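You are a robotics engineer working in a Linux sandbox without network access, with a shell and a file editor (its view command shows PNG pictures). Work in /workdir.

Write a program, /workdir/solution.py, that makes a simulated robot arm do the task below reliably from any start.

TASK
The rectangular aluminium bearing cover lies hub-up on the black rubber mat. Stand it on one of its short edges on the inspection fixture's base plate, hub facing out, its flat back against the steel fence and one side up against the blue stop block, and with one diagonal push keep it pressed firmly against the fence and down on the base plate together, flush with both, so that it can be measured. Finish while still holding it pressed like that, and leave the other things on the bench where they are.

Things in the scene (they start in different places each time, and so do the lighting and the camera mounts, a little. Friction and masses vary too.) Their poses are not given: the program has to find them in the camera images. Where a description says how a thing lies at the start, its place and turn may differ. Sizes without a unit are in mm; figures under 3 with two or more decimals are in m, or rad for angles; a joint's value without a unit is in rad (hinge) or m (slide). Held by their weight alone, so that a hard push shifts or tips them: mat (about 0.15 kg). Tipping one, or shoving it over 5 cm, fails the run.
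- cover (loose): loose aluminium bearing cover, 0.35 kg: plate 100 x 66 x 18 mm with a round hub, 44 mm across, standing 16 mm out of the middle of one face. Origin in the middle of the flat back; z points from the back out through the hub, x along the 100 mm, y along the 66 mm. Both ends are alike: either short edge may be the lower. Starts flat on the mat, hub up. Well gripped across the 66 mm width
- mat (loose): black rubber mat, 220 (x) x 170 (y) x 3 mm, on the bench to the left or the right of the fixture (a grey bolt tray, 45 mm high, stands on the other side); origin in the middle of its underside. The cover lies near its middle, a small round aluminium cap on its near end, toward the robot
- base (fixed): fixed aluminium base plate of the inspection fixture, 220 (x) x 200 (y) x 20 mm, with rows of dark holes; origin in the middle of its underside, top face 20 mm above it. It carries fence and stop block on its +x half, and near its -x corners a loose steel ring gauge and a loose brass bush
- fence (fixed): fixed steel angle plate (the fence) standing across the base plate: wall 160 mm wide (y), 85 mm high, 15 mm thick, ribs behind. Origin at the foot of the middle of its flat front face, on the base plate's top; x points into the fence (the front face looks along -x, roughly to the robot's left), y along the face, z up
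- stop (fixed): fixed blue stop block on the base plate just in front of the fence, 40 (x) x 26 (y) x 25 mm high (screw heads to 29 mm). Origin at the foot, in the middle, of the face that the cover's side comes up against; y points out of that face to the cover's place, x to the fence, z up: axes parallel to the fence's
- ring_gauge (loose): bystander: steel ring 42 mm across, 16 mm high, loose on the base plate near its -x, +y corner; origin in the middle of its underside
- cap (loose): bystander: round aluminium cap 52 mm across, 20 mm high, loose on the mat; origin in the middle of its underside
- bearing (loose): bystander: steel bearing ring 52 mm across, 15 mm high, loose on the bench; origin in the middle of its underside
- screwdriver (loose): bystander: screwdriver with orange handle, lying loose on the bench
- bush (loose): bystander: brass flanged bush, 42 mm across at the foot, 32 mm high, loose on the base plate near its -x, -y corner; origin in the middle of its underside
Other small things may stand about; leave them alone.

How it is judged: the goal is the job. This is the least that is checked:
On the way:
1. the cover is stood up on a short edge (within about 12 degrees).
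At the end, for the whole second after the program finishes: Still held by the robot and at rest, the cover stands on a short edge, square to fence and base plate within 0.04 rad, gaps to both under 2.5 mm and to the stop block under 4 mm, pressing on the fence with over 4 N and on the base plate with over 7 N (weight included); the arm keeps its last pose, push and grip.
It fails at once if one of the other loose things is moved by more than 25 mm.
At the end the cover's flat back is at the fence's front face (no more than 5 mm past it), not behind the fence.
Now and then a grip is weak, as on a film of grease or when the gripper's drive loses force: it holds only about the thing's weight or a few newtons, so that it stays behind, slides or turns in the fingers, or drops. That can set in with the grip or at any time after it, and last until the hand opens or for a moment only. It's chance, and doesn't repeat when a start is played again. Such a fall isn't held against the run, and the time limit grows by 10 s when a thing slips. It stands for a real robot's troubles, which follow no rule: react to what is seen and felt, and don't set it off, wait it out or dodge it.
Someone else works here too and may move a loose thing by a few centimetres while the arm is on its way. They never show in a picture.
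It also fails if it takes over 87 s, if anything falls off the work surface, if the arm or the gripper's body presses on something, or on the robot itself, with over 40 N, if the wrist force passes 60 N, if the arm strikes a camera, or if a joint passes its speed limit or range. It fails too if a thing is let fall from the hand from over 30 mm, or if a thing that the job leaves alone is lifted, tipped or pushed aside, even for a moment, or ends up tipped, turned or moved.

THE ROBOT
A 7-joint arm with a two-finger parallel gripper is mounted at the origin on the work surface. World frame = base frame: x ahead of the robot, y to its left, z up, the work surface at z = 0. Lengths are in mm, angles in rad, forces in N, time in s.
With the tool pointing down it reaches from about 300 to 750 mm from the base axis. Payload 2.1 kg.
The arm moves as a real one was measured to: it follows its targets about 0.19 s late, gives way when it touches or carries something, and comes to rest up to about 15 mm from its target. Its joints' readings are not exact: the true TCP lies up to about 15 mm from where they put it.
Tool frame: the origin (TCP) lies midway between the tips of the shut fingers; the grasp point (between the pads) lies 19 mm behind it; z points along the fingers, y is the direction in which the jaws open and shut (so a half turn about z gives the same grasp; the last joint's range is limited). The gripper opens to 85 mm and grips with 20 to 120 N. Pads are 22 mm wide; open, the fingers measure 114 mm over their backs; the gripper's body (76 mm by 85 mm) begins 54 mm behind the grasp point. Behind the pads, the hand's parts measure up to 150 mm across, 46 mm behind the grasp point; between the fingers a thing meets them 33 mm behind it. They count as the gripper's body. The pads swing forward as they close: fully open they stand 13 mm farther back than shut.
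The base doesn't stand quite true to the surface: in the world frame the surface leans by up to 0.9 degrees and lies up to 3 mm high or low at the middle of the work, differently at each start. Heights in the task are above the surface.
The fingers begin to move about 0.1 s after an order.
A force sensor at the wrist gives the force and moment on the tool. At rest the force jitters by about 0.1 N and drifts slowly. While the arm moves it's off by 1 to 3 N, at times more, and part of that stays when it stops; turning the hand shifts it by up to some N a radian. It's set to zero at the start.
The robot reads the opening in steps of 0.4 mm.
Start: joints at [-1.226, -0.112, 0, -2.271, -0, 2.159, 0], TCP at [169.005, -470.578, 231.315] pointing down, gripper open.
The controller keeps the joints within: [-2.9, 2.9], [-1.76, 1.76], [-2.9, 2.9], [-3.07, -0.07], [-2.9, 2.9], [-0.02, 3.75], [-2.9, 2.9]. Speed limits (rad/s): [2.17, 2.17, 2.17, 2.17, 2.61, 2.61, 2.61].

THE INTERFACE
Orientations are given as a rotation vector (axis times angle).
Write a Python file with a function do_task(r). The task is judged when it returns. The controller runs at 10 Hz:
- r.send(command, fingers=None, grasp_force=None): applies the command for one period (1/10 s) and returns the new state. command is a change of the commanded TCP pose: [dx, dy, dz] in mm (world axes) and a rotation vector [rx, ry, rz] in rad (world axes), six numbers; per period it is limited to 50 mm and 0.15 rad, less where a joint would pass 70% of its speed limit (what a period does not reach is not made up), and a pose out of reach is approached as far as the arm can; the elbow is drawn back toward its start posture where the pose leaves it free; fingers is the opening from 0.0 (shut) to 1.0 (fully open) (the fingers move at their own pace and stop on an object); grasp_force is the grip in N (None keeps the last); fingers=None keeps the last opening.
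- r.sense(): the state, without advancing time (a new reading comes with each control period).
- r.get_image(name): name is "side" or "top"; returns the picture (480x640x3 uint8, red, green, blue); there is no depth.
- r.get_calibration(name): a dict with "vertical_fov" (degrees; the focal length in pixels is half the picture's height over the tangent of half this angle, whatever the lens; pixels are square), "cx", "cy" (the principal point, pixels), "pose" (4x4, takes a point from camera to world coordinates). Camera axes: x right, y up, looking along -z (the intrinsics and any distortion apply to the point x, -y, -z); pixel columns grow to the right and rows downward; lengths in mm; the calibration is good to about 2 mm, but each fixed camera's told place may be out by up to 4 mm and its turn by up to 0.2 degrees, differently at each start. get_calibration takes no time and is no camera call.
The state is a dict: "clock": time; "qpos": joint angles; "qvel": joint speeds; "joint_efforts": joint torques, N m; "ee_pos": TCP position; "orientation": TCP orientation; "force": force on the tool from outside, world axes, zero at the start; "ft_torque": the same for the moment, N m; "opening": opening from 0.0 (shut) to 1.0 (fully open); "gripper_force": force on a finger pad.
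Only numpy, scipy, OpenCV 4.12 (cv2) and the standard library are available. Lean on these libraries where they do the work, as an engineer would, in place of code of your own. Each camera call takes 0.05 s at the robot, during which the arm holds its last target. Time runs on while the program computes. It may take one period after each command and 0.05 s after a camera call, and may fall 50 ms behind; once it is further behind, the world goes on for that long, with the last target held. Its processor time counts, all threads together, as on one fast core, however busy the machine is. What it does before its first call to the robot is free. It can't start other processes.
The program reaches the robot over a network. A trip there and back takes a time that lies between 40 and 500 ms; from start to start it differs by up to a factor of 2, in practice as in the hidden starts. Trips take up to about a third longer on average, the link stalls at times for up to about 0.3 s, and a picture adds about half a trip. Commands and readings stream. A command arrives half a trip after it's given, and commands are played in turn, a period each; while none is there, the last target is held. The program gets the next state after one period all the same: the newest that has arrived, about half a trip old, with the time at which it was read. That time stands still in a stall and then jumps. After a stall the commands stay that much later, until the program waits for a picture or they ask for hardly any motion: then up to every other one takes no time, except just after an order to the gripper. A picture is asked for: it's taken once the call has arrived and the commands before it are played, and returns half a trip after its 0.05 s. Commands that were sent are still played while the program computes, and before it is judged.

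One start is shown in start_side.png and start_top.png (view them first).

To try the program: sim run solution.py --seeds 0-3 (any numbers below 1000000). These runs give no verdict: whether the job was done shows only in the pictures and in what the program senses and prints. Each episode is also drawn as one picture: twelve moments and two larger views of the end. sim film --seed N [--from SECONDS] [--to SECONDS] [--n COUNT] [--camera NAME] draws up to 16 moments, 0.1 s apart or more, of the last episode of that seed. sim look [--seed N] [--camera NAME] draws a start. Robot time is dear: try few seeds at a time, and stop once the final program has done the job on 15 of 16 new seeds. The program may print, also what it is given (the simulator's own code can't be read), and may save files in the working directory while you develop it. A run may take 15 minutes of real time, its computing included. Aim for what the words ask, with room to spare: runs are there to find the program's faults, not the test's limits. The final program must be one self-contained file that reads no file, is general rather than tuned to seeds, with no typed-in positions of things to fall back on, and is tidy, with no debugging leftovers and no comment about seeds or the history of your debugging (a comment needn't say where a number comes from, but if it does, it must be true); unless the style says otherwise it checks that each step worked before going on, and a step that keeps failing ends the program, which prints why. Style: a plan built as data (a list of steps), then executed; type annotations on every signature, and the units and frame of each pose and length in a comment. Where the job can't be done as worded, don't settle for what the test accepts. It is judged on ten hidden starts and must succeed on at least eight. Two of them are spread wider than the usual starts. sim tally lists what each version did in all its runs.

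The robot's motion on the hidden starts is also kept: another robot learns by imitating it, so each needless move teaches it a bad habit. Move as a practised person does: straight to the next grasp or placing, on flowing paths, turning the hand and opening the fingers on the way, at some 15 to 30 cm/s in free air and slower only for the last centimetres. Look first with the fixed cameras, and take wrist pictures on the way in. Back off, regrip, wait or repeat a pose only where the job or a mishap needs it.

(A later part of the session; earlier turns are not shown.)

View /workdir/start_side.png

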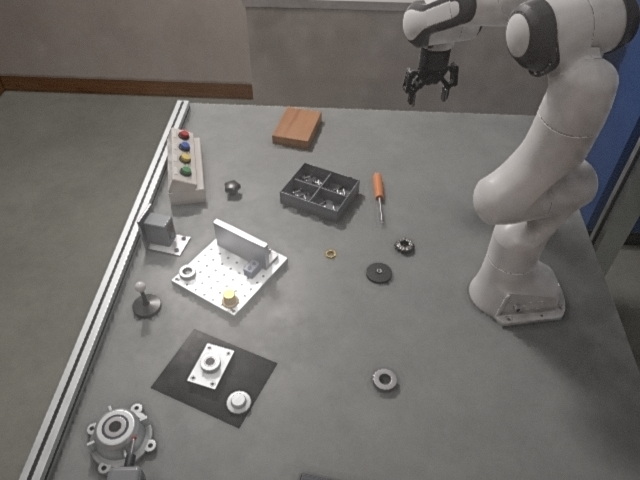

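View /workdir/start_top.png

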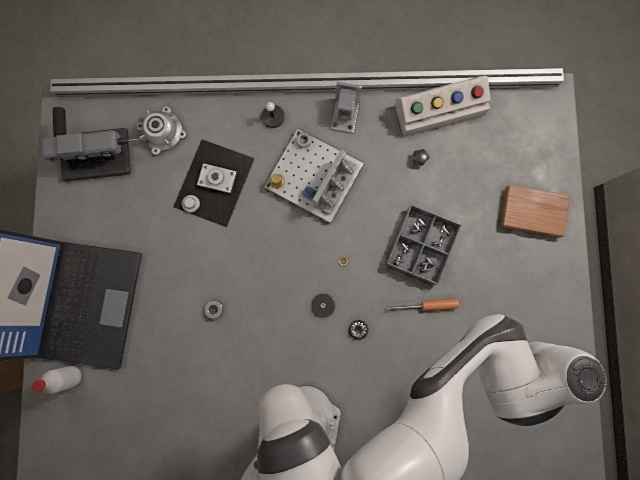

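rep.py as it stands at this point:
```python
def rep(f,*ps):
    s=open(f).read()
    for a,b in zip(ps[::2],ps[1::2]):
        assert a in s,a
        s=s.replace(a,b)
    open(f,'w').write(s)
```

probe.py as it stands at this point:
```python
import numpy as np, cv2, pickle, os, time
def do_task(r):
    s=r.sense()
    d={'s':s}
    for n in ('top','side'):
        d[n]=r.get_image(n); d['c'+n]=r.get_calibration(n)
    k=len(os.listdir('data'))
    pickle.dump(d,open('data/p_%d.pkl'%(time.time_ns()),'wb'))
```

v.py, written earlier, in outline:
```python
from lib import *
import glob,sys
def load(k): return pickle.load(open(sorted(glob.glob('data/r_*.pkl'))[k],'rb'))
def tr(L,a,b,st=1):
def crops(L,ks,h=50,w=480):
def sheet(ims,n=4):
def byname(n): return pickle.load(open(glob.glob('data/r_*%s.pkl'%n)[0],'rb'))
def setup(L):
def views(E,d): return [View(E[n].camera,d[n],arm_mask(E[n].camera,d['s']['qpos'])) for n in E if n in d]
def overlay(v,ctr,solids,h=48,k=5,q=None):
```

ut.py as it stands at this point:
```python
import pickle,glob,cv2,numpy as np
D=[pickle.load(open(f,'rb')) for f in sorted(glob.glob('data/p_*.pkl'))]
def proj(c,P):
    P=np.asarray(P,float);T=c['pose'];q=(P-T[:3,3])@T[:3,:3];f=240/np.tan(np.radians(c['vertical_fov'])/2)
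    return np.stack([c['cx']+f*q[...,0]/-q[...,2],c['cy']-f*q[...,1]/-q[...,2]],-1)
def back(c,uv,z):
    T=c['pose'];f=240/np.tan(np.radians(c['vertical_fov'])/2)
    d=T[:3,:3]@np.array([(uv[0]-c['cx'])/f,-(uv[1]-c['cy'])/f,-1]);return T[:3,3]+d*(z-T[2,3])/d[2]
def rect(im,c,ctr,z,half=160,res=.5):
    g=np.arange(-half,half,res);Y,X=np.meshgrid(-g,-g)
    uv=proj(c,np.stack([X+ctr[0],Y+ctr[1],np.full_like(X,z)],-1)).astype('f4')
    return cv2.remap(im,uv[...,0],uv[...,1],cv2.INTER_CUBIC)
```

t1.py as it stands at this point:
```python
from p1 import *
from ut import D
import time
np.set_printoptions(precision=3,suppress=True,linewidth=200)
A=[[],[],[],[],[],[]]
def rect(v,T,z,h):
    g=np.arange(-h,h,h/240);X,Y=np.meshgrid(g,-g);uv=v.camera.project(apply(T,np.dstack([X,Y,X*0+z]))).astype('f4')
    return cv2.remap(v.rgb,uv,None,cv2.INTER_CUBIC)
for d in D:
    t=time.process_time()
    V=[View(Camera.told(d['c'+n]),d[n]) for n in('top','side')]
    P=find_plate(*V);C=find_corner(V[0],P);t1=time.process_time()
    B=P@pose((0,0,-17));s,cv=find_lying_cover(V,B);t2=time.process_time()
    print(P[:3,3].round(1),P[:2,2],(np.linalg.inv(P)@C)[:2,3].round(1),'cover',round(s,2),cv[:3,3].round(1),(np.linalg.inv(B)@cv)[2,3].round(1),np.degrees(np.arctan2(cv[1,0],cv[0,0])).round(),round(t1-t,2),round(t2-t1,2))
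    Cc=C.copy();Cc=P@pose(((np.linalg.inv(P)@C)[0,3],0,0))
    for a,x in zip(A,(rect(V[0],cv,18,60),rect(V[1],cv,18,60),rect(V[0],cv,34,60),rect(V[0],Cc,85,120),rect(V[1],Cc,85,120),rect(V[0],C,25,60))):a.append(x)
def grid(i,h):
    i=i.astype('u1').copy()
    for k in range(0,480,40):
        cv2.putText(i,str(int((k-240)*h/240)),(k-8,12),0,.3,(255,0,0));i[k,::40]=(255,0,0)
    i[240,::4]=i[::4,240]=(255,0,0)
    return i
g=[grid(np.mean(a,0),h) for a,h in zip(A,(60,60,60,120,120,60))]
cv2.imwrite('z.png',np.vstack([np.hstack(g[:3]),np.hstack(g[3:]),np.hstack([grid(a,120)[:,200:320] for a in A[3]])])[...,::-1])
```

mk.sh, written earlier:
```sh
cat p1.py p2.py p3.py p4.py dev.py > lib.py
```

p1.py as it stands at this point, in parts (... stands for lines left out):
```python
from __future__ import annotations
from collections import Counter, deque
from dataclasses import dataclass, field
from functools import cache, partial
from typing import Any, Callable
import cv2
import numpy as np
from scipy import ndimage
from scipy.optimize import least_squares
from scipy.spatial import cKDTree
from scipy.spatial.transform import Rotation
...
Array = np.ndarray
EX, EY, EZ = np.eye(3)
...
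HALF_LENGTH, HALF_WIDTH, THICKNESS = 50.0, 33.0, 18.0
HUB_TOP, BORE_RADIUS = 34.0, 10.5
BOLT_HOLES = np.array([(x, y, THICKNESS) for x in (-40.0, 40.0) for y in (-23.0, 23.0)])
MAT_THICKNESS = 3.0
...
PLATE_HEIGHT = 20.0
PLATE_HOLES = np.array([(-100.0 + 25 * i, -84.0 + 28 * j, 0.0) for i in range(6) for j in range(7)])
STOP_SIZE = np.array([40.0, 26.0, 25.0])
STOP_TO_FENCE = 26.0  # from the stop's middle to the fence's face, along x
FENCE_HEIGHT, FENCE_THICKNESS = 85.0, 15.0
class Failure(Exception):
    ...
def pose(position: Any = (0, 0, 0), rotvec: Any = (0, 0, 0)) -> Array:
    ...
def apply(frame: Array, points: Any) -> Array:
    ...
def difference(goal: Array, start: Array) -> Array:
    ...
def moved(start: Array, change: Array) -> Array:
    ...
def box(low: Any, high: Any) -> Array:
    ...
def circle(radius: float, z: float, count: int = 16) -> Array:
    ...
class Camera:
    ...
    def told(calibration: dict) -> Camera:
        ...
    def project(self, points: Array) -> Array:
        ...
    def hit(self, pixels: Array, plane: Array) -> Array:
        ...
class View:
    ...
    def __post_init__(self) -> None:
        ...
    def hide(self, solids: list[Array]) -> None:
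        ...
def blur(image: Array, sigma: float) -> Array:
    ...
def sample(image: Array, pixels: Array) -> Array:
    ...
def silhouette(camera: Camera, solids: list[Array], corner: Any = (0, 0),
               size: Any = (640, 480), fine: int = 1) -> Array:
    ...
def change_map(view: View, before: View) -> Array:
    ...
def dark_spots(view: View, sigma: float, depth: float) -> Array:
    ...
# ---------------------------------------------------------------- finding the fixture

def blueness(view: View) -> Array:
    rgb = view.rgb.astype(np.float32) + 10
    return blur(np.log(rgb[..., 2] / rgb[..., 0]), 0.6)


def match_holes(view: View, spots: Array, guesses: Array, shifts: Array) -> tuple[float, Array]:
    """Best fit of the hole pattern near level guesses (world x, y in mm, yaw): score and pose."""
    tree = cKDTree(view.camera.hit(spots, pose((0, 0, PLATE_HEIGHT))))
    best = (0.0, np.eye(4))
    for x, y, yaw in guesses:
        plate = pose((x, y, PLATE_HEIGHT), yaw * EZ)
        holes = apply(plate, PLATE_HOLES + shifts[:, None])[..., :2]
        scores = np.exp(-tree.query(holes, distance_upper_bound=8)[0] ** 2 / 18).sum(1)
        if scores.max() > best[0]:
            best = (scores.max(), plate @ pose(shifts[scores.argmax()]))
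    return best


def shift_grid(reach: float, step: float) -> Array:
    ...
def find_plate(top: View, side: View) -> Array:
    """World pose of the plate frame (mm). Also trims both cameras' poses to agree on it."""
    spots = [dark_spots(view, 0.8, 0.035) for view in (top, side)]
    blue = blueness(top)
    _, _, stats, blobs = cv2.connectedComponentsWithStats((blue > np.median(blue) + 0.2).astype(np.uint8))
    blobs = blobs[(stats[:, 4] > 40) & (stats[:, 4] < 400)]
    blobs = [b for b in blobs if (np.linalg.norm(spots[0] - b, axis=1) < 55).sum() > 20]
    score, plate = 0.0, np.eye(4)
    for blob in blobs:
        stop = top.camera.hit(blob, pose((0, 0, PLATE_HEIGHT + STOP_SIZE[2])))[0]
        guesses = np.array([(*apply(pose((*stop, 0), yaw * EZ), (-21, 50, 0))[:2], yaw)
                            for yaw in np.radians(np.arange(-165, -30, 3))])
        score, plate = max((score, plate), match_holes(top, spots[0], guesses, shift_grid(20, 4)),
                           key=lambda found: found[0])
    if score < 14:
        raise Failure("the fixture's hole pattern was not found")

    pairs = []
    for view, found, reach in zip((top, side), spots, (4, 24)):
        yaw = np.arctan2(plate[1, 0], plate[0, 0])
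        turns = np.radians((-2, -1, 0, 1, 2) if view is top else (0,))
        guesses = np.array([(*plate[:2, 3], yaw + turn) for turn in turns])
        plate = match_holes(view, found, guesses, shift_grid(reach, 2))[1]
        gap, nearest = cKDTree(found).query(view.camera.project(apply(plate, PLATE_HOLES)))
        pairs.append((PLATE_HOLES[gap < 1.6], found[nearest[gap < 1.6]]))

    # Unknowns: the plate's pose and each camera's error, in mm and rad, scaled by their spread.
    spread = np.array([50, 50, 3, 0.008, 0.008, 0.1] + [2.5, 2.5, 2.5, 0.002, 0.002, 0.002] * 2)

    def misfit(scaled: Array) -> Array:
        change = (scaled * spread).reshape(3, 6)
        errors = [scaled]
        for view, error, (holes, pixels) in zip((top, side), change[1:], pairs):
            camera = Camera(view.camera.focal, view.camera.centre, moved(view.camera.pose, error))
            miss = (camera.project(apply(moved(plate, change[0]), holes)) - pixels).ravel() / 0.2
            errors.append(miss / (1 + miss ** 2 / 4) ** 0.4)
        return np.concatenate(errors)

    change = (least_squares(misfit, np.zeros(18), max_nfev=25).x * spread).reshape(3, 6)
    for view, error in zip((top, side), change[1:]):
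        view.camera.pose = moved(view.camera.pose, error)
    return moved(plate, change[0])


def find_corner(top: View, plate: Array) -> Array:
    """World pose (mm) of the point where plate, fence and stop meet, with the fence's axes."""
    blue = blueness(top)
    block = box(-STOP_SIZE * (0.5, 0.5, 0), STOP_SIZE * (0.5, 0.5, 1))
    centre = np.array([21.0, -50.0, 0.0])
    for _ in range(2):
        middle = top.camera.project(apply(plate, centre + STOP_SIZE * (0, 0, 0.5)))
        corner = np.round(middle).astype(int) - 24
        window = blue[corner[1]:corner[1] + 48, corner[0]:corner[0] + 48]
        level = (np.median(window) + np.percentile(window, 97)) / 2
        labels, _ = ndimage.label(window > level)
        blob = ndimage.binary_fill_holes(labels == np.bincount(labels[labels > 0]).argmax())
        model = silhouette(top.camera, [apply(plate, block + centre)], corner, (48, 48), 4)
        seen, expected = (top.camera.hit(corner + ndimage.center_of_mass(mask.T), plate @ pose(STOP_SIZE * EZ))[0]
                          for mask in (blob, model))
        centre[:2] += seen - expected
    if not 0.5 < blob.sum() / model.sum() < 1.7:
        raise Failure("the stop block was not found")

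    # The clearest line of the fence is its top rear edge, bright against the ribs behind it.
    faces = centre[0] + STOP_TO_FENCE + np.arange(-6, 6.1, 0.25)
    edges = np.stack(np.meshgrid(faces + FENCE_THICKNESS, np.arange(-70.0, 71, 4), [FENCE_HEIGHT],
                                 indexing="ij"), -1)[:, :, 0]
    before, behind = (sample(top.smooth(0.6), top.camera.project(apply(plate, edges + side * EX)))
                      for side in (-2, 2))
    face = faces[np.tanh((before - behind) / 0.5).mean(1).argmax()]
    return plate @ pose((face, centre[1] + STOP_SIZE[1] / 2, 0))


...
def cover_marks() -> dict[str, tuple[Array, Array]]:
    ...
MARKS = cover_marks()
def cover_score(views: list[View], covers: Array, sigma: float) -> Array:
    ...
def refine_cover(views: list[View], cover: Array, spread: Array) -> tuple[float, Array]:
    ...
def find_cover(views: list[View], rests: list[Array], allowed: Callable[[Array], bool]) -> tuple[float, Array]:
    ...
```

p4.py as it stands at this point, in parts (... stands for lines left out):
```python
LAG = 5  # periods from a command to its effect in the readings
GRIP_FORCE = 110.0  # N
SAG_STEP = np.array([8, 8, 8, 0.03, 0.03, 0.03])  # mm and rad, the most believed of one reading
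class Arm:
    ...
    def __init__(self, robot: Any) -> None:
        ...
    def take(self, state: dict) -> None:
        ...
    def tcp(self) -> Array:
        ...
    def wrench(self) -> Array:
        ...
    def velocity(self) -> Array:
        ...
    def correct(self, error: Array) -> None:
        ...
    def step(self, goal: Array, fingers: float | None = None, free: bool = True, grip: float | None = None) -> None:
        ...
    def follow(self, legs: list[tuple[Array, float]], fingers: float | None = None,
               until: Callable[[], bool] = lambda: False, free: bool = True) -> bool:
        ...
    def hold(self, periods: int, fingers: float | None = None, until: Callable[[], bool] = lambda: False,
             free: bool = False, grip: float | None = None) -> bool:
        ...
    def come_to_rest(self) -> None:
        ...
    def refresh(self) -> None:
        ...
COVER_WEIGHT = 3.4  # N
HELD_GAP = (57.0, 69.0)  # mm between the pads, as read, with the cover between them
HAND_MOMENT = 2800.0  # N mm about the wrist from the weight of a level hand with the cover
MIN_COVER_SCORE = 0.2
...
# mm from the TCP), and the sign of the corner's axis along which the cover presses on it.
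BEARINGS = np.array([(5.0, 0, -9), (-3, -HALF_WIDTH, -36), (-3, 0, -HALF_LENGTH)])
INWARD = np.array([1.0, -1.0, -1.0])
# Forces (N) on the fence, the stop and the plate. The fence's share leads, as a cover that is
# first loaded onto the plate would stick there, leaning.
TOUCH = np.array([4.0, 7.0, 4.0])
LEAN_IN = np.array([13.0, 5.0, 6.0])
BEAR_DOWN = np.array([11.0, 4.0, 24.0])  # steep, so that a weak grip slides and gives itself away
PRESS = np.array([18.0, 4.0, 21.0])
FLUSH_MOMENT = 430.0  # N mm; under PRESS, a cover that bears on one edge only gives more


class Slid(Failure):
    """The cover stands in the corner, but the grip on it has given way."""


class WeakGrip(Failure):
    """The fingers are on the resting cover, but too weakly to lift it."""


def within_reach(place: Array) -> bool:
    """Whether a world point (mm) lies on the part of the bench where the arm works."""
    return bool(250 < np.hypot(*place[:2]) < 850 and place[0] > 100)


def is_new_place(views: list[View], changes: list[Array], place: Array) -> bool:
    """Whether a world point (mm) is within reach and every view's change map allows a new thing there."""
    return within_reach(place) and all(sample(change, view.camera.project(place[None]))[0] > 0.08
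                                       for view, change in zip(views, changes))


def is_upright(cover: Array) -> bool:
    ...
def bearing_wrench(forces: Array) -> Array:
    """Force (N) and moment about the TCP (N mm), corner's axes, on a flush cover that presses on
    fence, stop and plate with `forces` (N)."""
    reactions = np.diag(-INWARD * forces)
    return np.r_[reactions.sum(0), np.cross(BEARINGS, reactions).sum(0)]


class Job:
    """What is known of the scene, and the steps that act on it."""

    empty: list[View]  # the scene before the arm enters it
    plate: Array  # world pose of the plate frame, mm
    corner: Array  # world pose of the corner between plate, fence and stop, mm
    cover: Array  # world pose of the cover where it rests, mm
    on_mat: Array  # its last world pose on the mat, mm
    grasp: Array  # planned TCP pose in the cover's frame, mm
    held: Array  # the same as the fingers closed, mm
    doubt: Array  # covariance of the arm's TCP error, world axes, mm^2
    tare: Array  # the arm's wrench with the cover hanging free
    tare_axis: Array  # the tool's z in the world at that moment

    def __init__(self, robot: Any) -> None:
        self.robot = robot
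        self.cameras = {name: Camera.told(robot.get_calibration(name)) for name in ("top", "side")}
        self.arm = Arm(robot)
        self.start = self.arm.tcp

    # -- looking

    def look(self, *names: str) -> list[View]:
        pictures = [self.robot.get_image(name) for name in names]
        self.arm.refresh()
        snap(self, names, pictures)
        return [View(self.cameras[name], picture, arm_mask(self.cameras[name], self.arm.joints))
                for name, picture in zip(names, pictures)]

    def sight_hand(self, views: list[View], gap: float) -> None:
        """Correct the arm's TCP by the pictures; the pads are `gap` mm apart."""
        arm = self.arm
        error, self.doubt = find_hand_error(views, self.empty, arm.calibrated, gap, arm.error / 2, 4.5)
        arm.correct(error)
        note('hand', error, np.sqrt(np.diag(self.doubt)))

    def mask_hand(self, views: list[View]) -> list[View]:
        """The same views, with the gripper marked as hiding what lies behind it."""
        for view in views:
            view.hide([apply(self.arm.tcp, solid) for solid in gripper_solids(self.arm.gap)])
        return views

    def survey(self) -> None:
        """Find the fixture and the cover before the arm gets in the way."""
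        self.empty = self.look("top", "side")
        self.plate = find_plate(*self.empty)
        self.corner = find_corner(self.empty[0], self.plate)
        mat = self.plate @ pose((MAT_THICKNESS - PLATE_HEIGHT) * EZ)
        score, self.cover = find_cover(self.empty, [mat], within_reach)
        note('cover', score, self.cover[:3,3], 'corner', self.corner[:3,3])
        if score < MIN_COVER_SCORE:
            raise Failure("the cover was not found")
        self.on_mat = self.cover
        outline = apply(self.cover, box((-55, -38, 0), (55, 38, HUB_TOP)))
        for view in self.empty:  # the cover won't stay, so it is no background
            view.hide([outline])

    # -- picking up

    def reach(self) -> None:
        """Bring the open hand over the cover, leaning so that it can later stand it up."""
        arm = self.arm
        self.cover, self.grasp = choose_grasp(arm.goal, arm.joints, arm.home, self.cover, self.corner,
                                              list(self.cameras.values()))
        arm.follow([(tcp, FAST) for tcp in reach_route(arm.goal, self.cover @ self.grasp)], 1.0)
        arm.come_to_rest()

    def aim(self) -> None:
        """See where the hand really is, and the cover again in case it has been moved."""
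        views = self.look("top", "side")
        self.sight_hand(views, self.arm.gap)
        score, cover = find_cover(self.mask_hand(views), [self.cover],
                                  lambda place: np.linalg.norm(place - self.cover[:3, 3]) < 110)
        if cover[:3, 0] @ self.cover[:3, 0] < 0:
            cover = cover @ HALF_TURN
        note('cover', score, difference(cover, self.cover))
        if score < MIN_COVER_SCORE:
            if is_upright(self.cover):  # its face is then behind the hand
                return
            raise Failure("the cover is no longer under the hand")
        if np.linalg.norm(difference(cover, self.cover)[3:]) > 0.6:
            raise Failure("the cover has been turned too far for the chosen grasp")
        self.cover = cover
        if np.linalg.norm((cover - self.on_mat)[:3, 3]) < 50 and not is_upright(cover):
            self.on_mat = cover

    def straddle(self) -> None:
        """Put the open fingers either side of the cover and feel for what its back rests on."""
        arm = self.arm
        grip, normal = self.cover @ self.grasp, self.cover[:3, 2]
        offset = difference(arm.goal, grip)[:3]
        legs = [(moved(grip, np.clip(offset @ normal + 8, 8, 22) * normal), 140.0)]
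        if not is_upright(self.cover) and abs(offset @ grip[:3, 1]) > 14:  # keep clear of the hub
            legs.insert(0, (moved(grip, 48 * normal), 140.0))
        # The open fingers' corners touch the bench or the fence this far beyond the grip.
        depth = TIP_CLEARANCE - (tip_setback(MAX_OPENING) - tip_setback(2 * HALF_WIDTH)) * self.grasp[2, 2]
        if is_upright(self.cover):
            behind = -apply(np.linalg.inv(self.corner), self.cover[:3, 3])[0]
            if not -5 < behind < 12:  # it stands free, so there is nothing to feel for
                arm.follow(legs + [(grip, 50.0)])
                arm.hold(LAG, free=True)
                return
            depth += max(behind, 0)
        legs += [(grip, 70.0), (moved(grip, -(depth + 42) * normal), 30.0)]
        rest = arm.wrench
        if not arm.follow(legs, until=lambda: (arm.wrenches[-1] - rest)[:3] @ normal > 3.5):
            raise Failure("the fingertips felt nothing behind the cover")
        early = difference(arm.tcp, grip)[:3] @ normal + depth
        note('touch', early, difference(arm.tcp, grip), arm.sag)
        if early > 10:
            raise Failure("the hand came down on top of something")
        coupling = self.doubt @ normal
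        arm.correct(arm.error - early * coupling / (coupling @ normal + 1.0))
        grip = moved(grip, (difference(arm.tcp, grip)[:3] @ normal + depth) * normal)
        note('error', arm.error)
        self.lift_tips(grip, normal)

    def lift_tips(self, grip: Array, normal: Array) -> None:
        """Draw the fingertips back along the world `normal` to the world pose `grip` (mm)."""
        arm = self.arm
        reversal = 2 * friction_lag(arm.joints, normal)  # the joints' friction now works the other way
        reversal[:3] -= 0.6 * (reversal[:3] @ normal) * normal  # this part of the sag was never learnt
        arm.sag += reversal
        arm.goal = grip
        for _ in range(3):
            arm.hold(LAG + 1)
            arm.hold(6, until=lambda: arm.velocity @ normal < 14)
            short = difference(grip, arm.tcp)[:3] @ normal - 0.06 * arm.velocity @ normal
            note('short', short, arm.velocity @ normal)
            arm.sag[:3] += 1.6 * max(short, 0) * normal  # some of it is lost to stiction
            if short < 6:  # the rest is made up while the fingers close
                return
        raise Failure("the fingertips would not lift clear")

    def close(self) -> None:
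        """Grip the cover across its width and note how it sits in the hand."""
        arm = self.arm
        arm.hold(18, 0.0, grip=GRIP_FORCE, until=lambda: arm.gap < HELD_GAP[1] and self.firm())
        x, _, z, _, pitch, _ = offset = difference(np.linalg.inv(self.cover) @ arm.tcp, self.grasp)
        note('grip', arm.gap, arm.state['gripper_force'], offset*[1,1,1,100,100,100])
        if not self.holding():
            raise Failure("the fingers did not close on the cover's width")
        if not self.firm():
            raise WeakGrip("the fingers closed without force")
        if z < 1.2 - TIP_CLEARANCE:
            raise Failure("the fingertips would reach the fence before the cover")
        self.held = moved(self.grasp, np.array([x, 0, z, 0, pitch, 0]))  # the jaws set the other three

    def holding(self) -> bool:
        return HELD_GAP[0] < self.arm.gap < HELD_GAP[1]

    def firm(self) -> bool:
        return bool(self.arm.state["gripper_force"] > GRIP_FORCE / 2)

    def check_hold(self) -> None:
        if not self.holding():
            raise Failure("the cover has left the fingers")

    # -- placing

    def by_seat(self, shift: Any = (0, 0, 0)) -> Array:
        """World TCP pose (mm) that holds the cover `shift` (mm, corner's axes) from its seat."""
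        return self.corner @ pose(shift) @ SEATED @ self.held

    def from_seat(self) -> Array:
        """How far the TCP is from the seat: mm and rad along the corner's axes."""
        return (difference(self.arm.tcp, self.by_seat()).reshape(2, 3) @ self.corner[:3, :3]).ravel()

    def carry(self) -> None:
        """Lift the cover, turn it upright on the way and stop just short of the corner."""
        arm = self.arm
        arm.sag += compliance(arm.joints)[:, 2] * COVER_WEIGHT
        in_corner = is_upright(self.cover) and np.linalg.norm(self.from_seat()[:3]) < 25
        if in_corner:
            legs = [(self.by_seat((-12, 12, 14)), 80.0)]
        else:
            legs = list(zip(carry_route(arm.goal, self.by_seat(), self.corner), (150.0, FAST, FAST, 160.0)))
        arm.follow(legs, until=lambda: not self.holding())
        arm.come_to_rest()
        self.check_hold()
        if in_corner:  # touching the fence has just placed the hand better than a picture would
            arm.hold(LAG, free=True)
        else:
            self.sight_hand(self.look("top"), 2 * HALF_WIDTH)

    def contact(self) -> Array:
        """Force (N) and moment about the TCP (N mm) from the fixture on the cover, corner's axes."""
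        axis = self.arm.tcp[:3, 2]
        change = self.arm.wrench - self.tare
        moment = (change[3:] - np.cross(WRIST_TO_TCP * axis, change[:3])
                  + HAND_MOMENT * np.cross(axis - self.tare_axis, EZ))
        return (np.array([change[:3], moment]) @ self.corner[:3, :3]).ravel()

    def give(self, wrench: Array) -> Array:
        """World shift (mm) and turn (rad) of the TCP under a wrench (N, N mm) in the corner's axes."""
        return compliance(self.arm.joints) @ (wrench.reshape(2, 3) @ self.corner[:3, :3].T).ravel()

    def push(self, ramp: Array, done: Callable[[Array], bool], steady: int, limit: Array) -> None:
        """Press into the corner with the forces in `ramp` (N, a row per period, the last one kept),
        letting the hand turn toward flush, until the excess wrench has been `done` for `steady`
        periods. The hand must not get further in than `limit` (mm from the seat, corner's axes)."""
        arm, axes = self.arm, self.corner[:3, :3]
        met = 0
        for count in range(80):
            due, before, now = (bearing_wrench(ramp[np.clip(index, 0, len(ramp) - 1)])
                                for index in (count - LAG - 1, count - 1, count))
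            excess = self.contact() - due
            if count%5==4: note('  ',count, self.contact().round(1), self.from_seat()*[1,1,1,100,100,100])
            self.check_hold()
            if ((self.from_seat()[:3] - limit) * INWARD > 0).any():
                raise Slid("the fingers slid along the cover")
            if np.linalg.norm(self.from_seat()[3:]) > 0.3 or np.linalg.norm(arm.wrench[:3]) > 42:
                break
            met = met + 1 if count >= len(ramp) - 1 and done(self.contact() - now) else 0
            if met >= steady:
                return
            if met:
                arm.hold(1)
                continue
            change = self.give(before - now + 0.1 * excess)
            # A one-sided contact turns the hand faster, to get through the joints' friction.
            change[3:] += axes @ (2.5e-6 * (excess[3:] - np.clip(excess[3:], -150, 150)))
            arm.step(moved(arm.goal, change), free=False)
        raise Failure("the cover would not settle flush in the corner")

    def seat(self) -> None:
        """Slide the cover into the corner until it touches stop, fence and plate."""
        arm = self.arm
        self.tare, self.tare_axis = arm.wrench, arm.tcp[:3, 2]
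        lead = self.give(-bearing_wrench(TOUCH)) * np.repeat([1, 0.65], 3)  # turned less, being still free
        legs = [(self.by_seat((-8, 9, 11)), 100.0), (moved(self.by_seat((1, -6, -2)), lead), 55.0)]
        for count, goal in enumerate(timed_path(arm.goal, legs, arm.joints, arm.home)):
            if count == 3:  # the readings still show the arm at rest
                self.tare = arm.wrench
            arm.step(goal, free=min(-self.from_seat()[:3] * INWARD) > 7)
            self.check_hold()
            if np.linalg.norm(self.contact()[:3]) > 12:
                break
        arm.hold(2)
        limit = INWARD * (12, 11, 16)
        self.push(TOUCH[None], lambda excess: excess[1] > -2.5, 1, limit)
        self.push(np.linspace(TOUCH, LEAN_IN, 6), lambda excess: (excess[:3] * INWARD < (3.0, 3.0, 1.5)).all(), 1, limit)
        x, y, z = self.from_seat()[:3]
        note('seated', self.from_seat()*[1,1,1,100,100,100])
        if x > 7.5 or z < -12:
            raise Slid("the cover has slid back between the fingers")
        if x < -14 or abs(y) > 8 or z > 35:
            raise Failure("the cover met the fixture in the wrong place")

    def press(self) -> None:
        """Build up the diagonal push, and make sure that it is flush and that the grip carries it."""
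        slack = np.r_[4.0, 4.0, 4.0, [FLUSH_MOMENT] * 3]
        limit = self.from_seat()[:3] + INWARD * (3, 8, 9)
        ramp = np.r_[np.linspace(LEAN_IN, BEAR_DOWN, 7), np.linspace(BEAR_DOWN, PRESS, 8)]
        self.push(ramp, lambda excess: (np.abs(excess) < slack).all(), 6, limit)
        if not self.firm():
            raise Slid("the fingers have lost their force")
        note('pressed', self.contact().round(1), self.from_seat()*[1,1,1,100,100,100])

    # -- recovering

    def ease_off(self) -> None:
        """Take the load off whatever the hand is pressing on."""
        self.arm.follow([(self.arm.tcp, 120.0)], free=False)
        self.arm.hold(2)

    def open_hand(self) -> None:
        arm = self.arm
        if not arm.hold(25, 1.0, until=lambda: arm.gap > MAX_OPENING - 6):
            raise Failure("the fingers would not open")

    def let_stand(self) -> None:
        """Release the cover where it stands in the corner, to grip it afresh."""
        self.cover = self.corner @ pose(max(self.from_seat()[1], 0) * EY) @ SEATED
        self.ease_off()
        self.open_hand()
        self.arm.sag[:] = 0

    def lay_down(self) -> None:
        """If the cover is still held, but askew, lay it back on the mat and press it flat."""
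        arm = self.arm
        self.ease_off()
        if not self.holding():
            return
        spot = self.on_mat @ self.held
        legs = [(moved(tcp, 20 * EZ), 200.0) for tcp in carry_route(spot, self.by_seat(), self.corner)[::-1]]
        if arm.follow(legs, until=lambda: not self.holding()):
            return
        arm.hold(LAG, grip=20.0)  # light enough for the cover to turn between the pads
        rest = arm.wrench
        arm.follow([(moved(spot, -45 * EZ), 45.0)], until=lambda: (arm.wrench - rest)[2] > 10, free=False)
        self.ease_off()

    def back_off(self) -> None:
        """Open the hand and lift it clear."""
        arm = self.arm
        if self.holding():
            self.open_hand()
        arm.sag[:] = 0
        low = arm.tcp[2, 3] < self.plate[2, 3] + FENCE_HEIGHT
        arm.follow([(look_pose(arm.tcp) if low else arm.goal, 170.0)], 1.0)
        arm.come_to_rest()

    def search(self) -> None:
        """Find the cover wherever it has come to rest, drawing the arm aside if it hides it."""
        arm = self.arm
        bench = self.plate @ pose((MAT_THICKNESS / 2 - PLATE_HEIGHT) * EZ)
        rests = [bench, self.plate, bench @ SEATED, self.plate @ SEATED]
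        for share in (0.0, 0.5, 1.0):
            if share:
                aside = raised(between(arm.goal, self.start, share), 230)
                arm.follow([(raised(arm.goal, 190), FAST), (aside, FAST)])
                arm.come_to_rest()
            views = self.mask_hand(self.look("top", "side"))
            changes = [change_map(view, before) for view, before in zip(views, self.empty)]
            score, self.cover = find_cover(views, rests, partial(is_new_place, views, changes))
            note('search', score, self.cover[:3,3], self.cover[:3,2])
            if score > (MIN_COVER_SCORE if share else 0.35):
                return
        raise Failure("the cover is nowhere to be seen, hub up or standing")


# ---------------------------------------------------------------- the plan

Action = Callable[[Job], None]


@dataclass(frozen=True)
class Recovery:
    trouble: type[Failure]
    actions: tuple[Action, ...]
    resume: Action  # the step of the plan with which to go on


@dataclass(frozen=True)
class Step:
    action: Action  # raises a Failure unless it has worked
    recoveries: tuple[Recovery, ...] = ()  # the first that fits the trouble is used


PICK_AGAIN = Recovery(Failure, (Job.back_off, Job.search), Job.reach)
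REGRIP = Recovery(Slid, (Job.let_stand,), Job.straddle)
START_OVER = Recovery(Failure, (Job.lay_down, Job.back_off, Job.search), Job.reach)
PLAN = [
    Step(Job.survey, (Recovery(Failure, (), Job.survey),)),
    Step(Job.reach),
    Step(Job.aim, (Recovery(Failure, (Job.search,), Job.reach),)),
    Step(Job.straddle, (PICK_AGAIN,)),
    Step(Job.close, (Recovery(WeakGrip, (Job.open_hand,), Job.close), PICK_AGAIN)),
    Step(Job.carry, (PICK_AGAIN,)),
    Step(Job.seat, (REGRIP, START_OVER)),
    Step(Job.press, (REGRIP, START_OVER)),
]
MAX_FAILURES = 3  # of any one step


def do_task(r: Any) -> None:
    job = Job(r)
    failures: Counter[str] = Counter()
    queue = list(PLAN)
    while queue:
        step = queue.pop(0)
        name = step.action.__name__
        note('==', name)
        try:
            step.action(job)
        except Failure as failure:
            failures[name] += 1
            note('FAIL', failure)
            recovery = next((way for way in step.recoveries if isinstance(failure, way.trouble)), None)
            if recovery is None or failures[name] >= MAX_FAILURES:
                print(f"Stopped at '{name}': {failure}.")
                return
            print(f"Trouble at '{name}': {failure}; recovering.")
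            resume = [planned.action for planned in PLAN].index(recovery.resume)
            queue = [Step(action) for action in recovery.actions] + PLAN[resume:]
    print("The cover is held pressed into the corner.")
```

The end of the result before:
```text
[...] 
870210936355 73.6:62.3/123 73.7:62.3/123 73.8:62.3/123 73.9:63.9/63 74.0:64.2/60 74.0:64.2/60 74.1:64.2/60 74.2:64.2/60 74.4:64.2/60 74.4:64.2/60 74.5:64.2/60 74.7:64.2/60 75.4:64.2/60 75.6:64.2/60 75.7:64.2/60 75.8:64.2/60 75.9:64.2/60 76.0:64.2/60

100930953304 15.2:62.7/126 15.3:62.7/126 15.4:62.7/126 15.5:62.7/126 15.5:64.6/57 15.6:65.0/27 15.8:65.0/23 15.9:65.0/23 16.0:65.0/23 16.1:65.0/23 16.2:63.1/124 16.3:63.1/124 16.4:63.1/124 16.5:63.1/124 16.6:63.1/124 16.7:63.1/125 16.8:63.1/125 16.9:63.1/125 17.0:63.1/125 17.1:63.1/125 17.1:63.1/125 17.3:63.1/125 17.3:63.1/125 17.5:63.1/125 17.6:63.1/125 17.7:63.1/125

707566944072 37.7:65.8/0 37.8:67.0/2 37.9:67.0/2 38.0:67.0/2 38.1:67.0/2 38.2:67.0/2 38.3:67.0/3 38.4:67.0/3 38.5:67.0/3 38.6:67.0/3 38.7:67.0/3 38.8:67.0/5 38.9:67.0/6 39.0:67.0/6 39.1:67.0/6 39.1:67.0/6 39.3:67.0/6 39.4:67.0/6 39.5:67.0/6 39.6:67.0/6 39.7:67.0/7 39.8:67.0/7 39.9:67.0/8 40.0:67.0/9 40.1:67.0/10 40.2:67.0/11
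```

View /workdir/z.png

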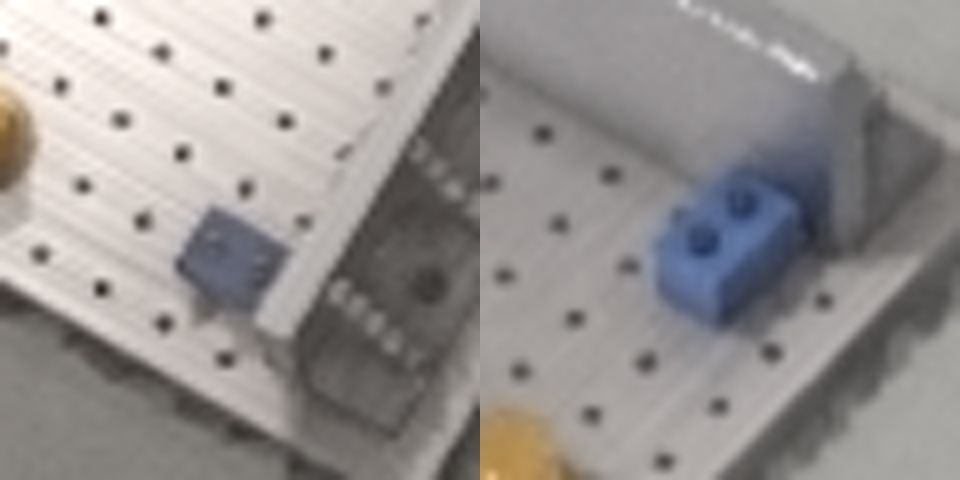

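```bash
cd /workdir; python3 - <<'E'
from rep import rep
s=open('p1.py').read()
a=s.index("    blue = blueness(top)\n    _, _, stats");b=s.index("        guesses = np.array([(*apply(pose((*stop")
s=s[:a]+'''    level = pose((0, 0, PLATE_HEIGHT + STOP_SIZE[2]))
    holes = top.camera.hit(spots[0], pose((0, 0, PLATE_HEIGHT)))
    score, plate = 0.0, np.eye(4)
    for stop in np.concatenate([view.camera.hit(blue_peaks(view), level) for view in (top, side)]):
        if score > 24 or not within_reach(stop) or (np.linalg.norm(holes - stop, axis=1) < 150).sum() < 20:
            continue
'''+s[b:]
s=s.replace('''def match_holes''','''def blue_peaks(view: View) -> Array:
    """Pixels at the middle of small blue things, the bluest first."""
    blue = blueness(view)
    contrast = blur(blue, 3) - cv2.blur(blue, (31, 31))
    rows, cols = np.nonzero((contrast == cv2.dilate(contrast, np.ones((25, 25)))) & (contrast > 0.05))
    return np.c_[cols, rows][np.argsort(-contrast[rows, cols])]


def match_holes''').replace('''def box(''','''def within_reach(place: Array) -> bool:
    """Whether a world point (mm) lies over the part of the bench where the arm works."""
    return bool(250 < np.hypot(*place[:2]) < 850 and place[0] > 100)


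def box(''')
open('p1.py','w').write(s)
s=open('p4.py').read()
a=s.index("def within_reach");b=s.index("def is_new_place");s=s[:a]+s[b:]
a=s.index("    def lay_down");b=s.index("    def back_off")
s=s[:a]+'''    def lay_down(self) -> None:
        """If the cover is still held, lay it back where it last lay and press it flat."""
        arm = self.arm
        spot = self.lay @ self.held
        legs = [(moved(spot, 15 * EZ), 150.0)]
        if np.linalg.norm(self.from_seat()[:3]) < 70:
            self.ease_off()
            legs = [(moved(tcp, 20 * EZ), 200.0) for tcp in carry_route(spot, self.by_seat(), self.corner)[::-1]]
        if not self.holding() or arm.follow(legs, until=lambda: not self.holding()):
            return
        arm.come_to_rest()
        rest = arm.wrench
        arm.follow([(moved(spot, -35 * EZ), 45.0)], until=lambda: (arm.wrench - rest)[2] > 5, free=False)
        arm.hold(LAG, grip=20.0)  # light enough for the cover to turn flat between the pads
        self.ease_off()

'''+s[b:]
open('p4.py','w').write(s)
rep('p4.py','    on_mat: Array  # its last world pose on the mat, mm','    lay: Array  # its world pose when it last lay flat, mm',
'        self.on_mat = self.cover\n','',
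'''        if np.linalg.norm((cover - self.on_mat)[:3, 3]) < 50 and not is_upright(cover):
            self.on_mat = cover
''','''        if not is_upright(cover):
            self.lay = cover
''',
'''        return bool(self.arm.state["gripper_force"] > GRIP_FORCE / 2)''','''        """Whether the pads bear as ordered; their force falls off when the grip is weak."""
        return bool(self.arm.state["gripper_force"] > 0.8 * GRIP_FORCE)''',
'''        arm.follow(legs, until=lambda: not self.holding())
        arm.come_to_rest()
        self.check_hold()
''','''        start = arm.goal

        def better_put_back() -> bool:
            return not (self.firm() or is_upright(self.cover)) and np.linalg.norm((arm.goal - start)[:2, 3]) < 70

        if arm.follow(legs, until=lambda: not self.holding() or better_put_back()) and self.holding():
            raise WeakGrip("the grip gave way on lifting")
        arm.come_to_rest()
        self.check_hold()
''',
'''"""The fingers are on the resting cover, but too weakly to lift it."""''','''"""The fingers are on the cover, but too weakly to carry it."""''',
'''        if not self.firm():
            raise Slid("the fingers have lost their force")
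''','',
'''            if np.linalg.norm(self.from_seat()[3:]) > 0.3 or np.linalg.norm(arm.wrench[:3]) > 42:
                break
''','''            if np.linalg.norm(self.from_seat()[3:]) > 0.3 or np.linalg.norm(arm.wrench[:3]) > 42:
                raise Failure("the cover is jammed askew")
            if not self.firm() and -self.contact()[0] > 6:
                raise Slid("the grip gave way under the push")
''',
'''        raise Failure("the cover would not settle flush in the corner")''','''        raise Slid("the cover would not settle flush in the corner")''',
'''"""The cover stands in the corner, but the grip on it has given way."""''','''"""The cover stands in the corner, but not as it should in the fingers."""''',
'''        if x > 7.5 or z < -12:
            raise Slid("the cover has slid back between the fingers")
        if x < -14 or abs(y) > 8 or z > 35:
            raise Failure("the cover met the fixture in the wrong place")
''','''        if not self.in_corner():
            raise Failure("the cover met the fixture in the wrong place")
        if x > 7.5 or z < -12:
            raise Slid("the cover has slid back between the fingers")
''','        x, y, z = self.from_seat()[:3]\n','        x, _, z = self.from_seat()[:3]\n',
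'''    def carry(self)''','''    def in_corner(self) -> bool:
        """Whether the hand is near enough to the seat for the cover to be standing in it."""
        x, y, z = self.from_seat()[:3]
        return bool(x > -14 and abs(y) < 9 and z < 20)

    def carry(self)''',
'in_corner = is_upright','beside_seat = is_upright','if in_corner:','if beside_seat:',
'''        """Release the cover where it stands in the corner, to grip it afresh."""
''','''        """Release the cover where it stands in the corner, to grip it afresh."""
        if not self.in_corner():
            raise Failure("the cover is not safe to let go of here")
''',
'Step(Job.carry, (PICK_AGAIN,)),','Step(Job.carry, (Recovery(WeakGrip, START_OVER.actions, Job.reach), PICK_AGAIN)),',
'''    resume: Action  # the step of the plan with which to go on
''','''    resume: Action  # the step of the plan with which to go on
''',
'''REGRIP = Recovery(Slid, (Job.let_stand,), Job.straddle)
START_OVER = Recovery(Failure, (Job.lay_down, Job.back_off, Job.search), Job.reach)
''','''START_OVER = Recovery(Failure, (Step(Job.lay_down), *PICK_AGAIN.steps), Job.reach)
REGRIP = Recovery(Slid, (Step(Job.let_stand, (START_OVER,)),), Job.straddle)
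''','(Job.back_off, Job.search), Job.reach)','(Step(Job.back_off), Step(Job.search)), Job.reach)','(Job.search,), Job.reach','(Step(Job.search),), Job.reach','(Job.open_hand,), Job.close','(Step(Job.open_hand),), Job.close',
'START_OVER.actions','START_OVER.steps','    actions: tuple[Action, ...]','    steps: tuple[Step, ...]','[Step(action) for action in recovery.actions] + PLAN','list(recovery.steps) + PLAN',
'MAX_FAILURES = 3','MAX_FAILURES = 4','np.array([11.0, 4.0, 24.0])','np.array([10.0, 4.0, 23.0])','range(80)','range(70)')
E
sh mk.sh; sim run probe.py --seeds 21-60 | grep -c ran
cat > t1.py <<'E'
from v import *
from ut import D
ims=[]
for d in D:
    t=time.process_time()
    V=[View(Camera.told(d['c'+n]),d[n]) for n in('top','side')]
    try:
        P=find_plate(*V);C=find_corner(V[0],P);B=P@pose((0,0,-17));s,cv=find_cover(V,[B],within_reach);t=time.process_time()-t
        s2,_=find_cover(V,[B],lambda p:within_reach(p) and np.linalg.norm(p-cv[:3,3])>70)
    except Failure as e:print(e);continue
    print(P[:3,3].round(),round(np.degrees(np.arctan2(P[1,0],P[0,0]))),P[:2,2],apply(np.linalg.inv(P),C[:3,3])[:2].round(1),'cover %.2f next %.2f'%(s,s2),cv[:2,3].round(),'%.2f'%t)
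    ims.append(overlay(V[0],apply(C,(0,10,40)),[[apply(C,box((0,-40,85),(15,100,85)))],[apply(C,box((-46,-26,0),(-6,0,25)))]],h=32,k=3))
sheet(ims,10)
E
python3 t1.py
```

View /workdir/z.png

```text
40
[645. -33.  20.] -123 [ 0.   -0.01] [ 43.5 -33.1] cover 0.66 next 0.18 [ 446. -286.] 0.25
[611. -14.  17.] -96 [ 0.01 -0.  ] [ 41.4 -39.9] cover 0.68 next 0.13 [ 509. -260.] 0.32
[ 597. -111.   20.] -121 [-0.   -0.01] [ 45.6 -27.3] cover 0.61 next 0.11 [ 416. -351.] 0.28
[518.  18.  21.] -107 [-0.01  0.  ] [ 45.1 -45.3] cover 0.66 next 0.16 [ 319. -331.] 0.29
[594. -63.  19.] -121 [ 0.01 -0.  ] [ 48.7 -33.7] cover 0.66 next 0.17 [ 543. -413.] 0.25
[626.  -4.  20.] -115 [ 0.01 -0.01] [ 43.  -28.2] cover 0.77 next 0.16 [574. 334.] 0.32
[509.  -7.  21.] -112 [ 0.01 -0.  ] [ 38.6 -49.6] cover 0.77 next 0.15 [654. 215.] 0.42
[477.   7.  21.] -117 [-0.01 -0.01] [ 47.2 -37.4] cover 0.61 next 0.16 [ 546. -387.] 0.33
[515.  36.  21.] -101 [ 0.01 -0.  ] [ 43.8 -43.1] cover 0.81 next 0.20 [552. 297.] 0.38
[521.  39.  17.] -101 [ 0.01 -0.  ] [ 45.3 -24.5] cover 0.74 next 0.13 [539. 333.] 0.30
[508.  58.  20.] -119 [ 0.01 -0.01] [ 46.2 -45.7] cover 0.61 next 0.13 [ 658. -186.] 0.30
[605. -38.  20.] -122 [-0.  0.] [ 42.8 -37.9] cover 0.76 next 0.17 [394. 256.] 0.25
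[614.  29.  19.] -121 [0.01 0.  ] [ 37.5 -41.8] cover 0.75 next 0.15 [480. 312.] 0.54
[597.   1.  21.] -120 [-0.    0.01] [ 45.3 -38.8] cover 0.68 next 0.14 [ 661. -263.] 0.34
[462.  60.  22.] -109 [-0.01 -0.01] [ 40.3 -32.8] cover 0.69 next 0.16 [ 620. -245.] 0.33
[522. -36.  19.] -105 [0.01 0.  ] [ 36.7 -52.7] cover 0.76 next 0.12 [492. 268.] 0.31
[ 484. -120.   19.] -113 [0.01 0.  ] [ 46.4 -34.4] cover 0.57 next 0.19 [ 423. -385.] 0.36
[603. -38.  21.] -114 [-0.01 -0.01] [ 39.1 -55. ] cover 0.60 next 0.17 [ 502. -249.] 0.33
[576. -92.  18.] -103 [ 0. -0.] [ 47.2 -32.5] cover 0.81 next 0.16 [603. 271.] 0.54
[655. -62.  22.] -122 [-0.01 -0.  ] [ 42.5 -48.6] cover 0.71 next 0.22 [ 502. -364.] 0.36
[599.  29.  18.] -116 [0.   0.01] [ 41.1 -39.3] cover 0.65 next 0.17 [ 395. -367.] 0.37
[525. -38.  20.] -106 [-0.01  0.  ] [ 46.2 -51.8] cover 0.77 next 0.19 [589. 311.] 0.54
[610.   8.  23.] -110 [-0.01 -0.  ] [ 39.9 -35.2] cover 0.65 next 0.15 [ 646. -313.] 0.31
[583. -71.  22.] -114 [-0. -0.] [ 37.5 -54.5] cover 0.77 next 0.19 [629. 189.] 0.26
[522. -55.  18.] -116 [0.01 0.  ] [ 34.9 -27.2] cover 0.63 next 0.14 [ 584. -310.] 0.32
[602. -44.  18.] -105 [ 0. -0.] [ 36.8 -34.3] cover 0.67 next 0.11 [672. 208.] 0.61
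[594. -87.  20.] -96 [ 0. -0.] [ 44.2 -42.6] cover 0.76 next 0.14 [568. 158.] 0.32
[547.  87.  21.] -112 [ 0.01 -0.  ] [ 41.7 -54.9] cover 0.65 next 0.12 [ 554. -229.] 0.44
[638.  41.  19.] -103 [-0.    0.01] [ 45.9 -41.8] cover 0.64 next 0.18 [ 587. -335.] 0.33
[529.   9.  20.] -105 [-0.01  0.01] [ 41.1 -35.1] cover 0.77 next 0.15 [588. 349.] 0.36
[595. 107.  17.] -122 [0.01 0.01] [ 46.4 -38.3] cover 0.81 next 0.16 [474. 391.] 0.38
[ 643. -108.   22.] -114 [-0. -0.] [ 49.8 -47.3] cover 0.70 next 0.14 [548. 211.] 0.48
[475.  60.  22.] -99 [-0.    0.01] [ 35.3 -31.2] cover 0.79 next 0.10 [635. 293.] 0.46
[517. -61.  22.] -99 [-0.01  0.  ] [ 49.2 -35.2] cover 0.67 next 0.11 [ 332. -370.] 0.27
[482.   4.  19.] -95 [-0.01  0.01] [ 48.6 -52.1] cover 0.59 next 0.17 [ 689. -201.] 0.34
[533.  79.  22.] -103 [ 0. -0.] [ 36.5 -25.5] cover 0.63 next 0.14 [ 516. -316.] 0.54
[580. -91.  21.] -100 [0. 0.] [ 47.8 -33.2] cover 0.80 next 0.16 [635. 263.] 0.31
[663. -85.  19.] -120 [0. 0.] [ 45.6 -37.7] cover 0.60 next 0.13 [ 585. -415.] 0.34
[ 661. -104.   20.] -105 [0.   0.01] [ 36.4 -55.1] cover 0.69 next 0.16 [ 482. -318.] 0.32
[520. -97.  19.] -103 [0.   0.01] [ 45.3 -34.2] cover 0.77 next 0.16 [579. 274.] 0.25
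[597. -12.  21.] -105 [ 0.   -0.01] [ 37.4 -54.1] cover 0.62 next 0.15 [ 369. -286.] 0.35
[641.   5.  17.] -95 [ 0.01 -0.01] [ 47.8 -33.2] cover 0.65 next 0.19 [ 454. -332.] 0.43
[677.  20.  20.] -117 [-0.  0.] [ 41.  -47.5] cover 0.76 next 0.13 [532. 304.] 0.30
[551.  37.  19.] -123 [ 0. -0.] [ 42.2 -42.9] cover 0.62 next 0.20 [ 650. -264.] 0.41
[470. -80.  22.] -96 [ 0.01 -0.  ] [ 45.5 -54. ] cover 0.78 next 0.20 [493. 277.] 0.32
[ 596. -102.   19.] -107 [ 0. -0.] [ 49.1 -51.3] cover 0.79 next 0.13 [480. 296.] 0.46
[674.  39.  19.] -117 [0.01 0.  ] [ 42.3 -53.7] cover 0.75 next 0.16 [555. 311.] 0.30
[662. -23.  18.] -103 [0. 0.] [ 37.8 -42.6] cover 0.66 next 0.13 [ 397. -362.] 0.30
[630.  53.  21.] -113 [-0.01 -0.  ] [ 39.  -25.7] cover 0.81 next 0.16 [576. 341.] 0.30
[581. -26.  17.] -117 [ 0.01 -0.01] [ 48.4 -33.8] cover 0.77 next 0.15 [474. 252.] 0.32
[519. -91.  21.] -112 [-0.    0.01] [ 36.8 -28.4] cover 0.75 next 0.18 [506. 143.] 0.26
[577.  69.  19.] -95 [-0.   -0.01] [ 37.8 -55.4] cover 0.71 next 0.15 [ 500. -290.] 0.59
```

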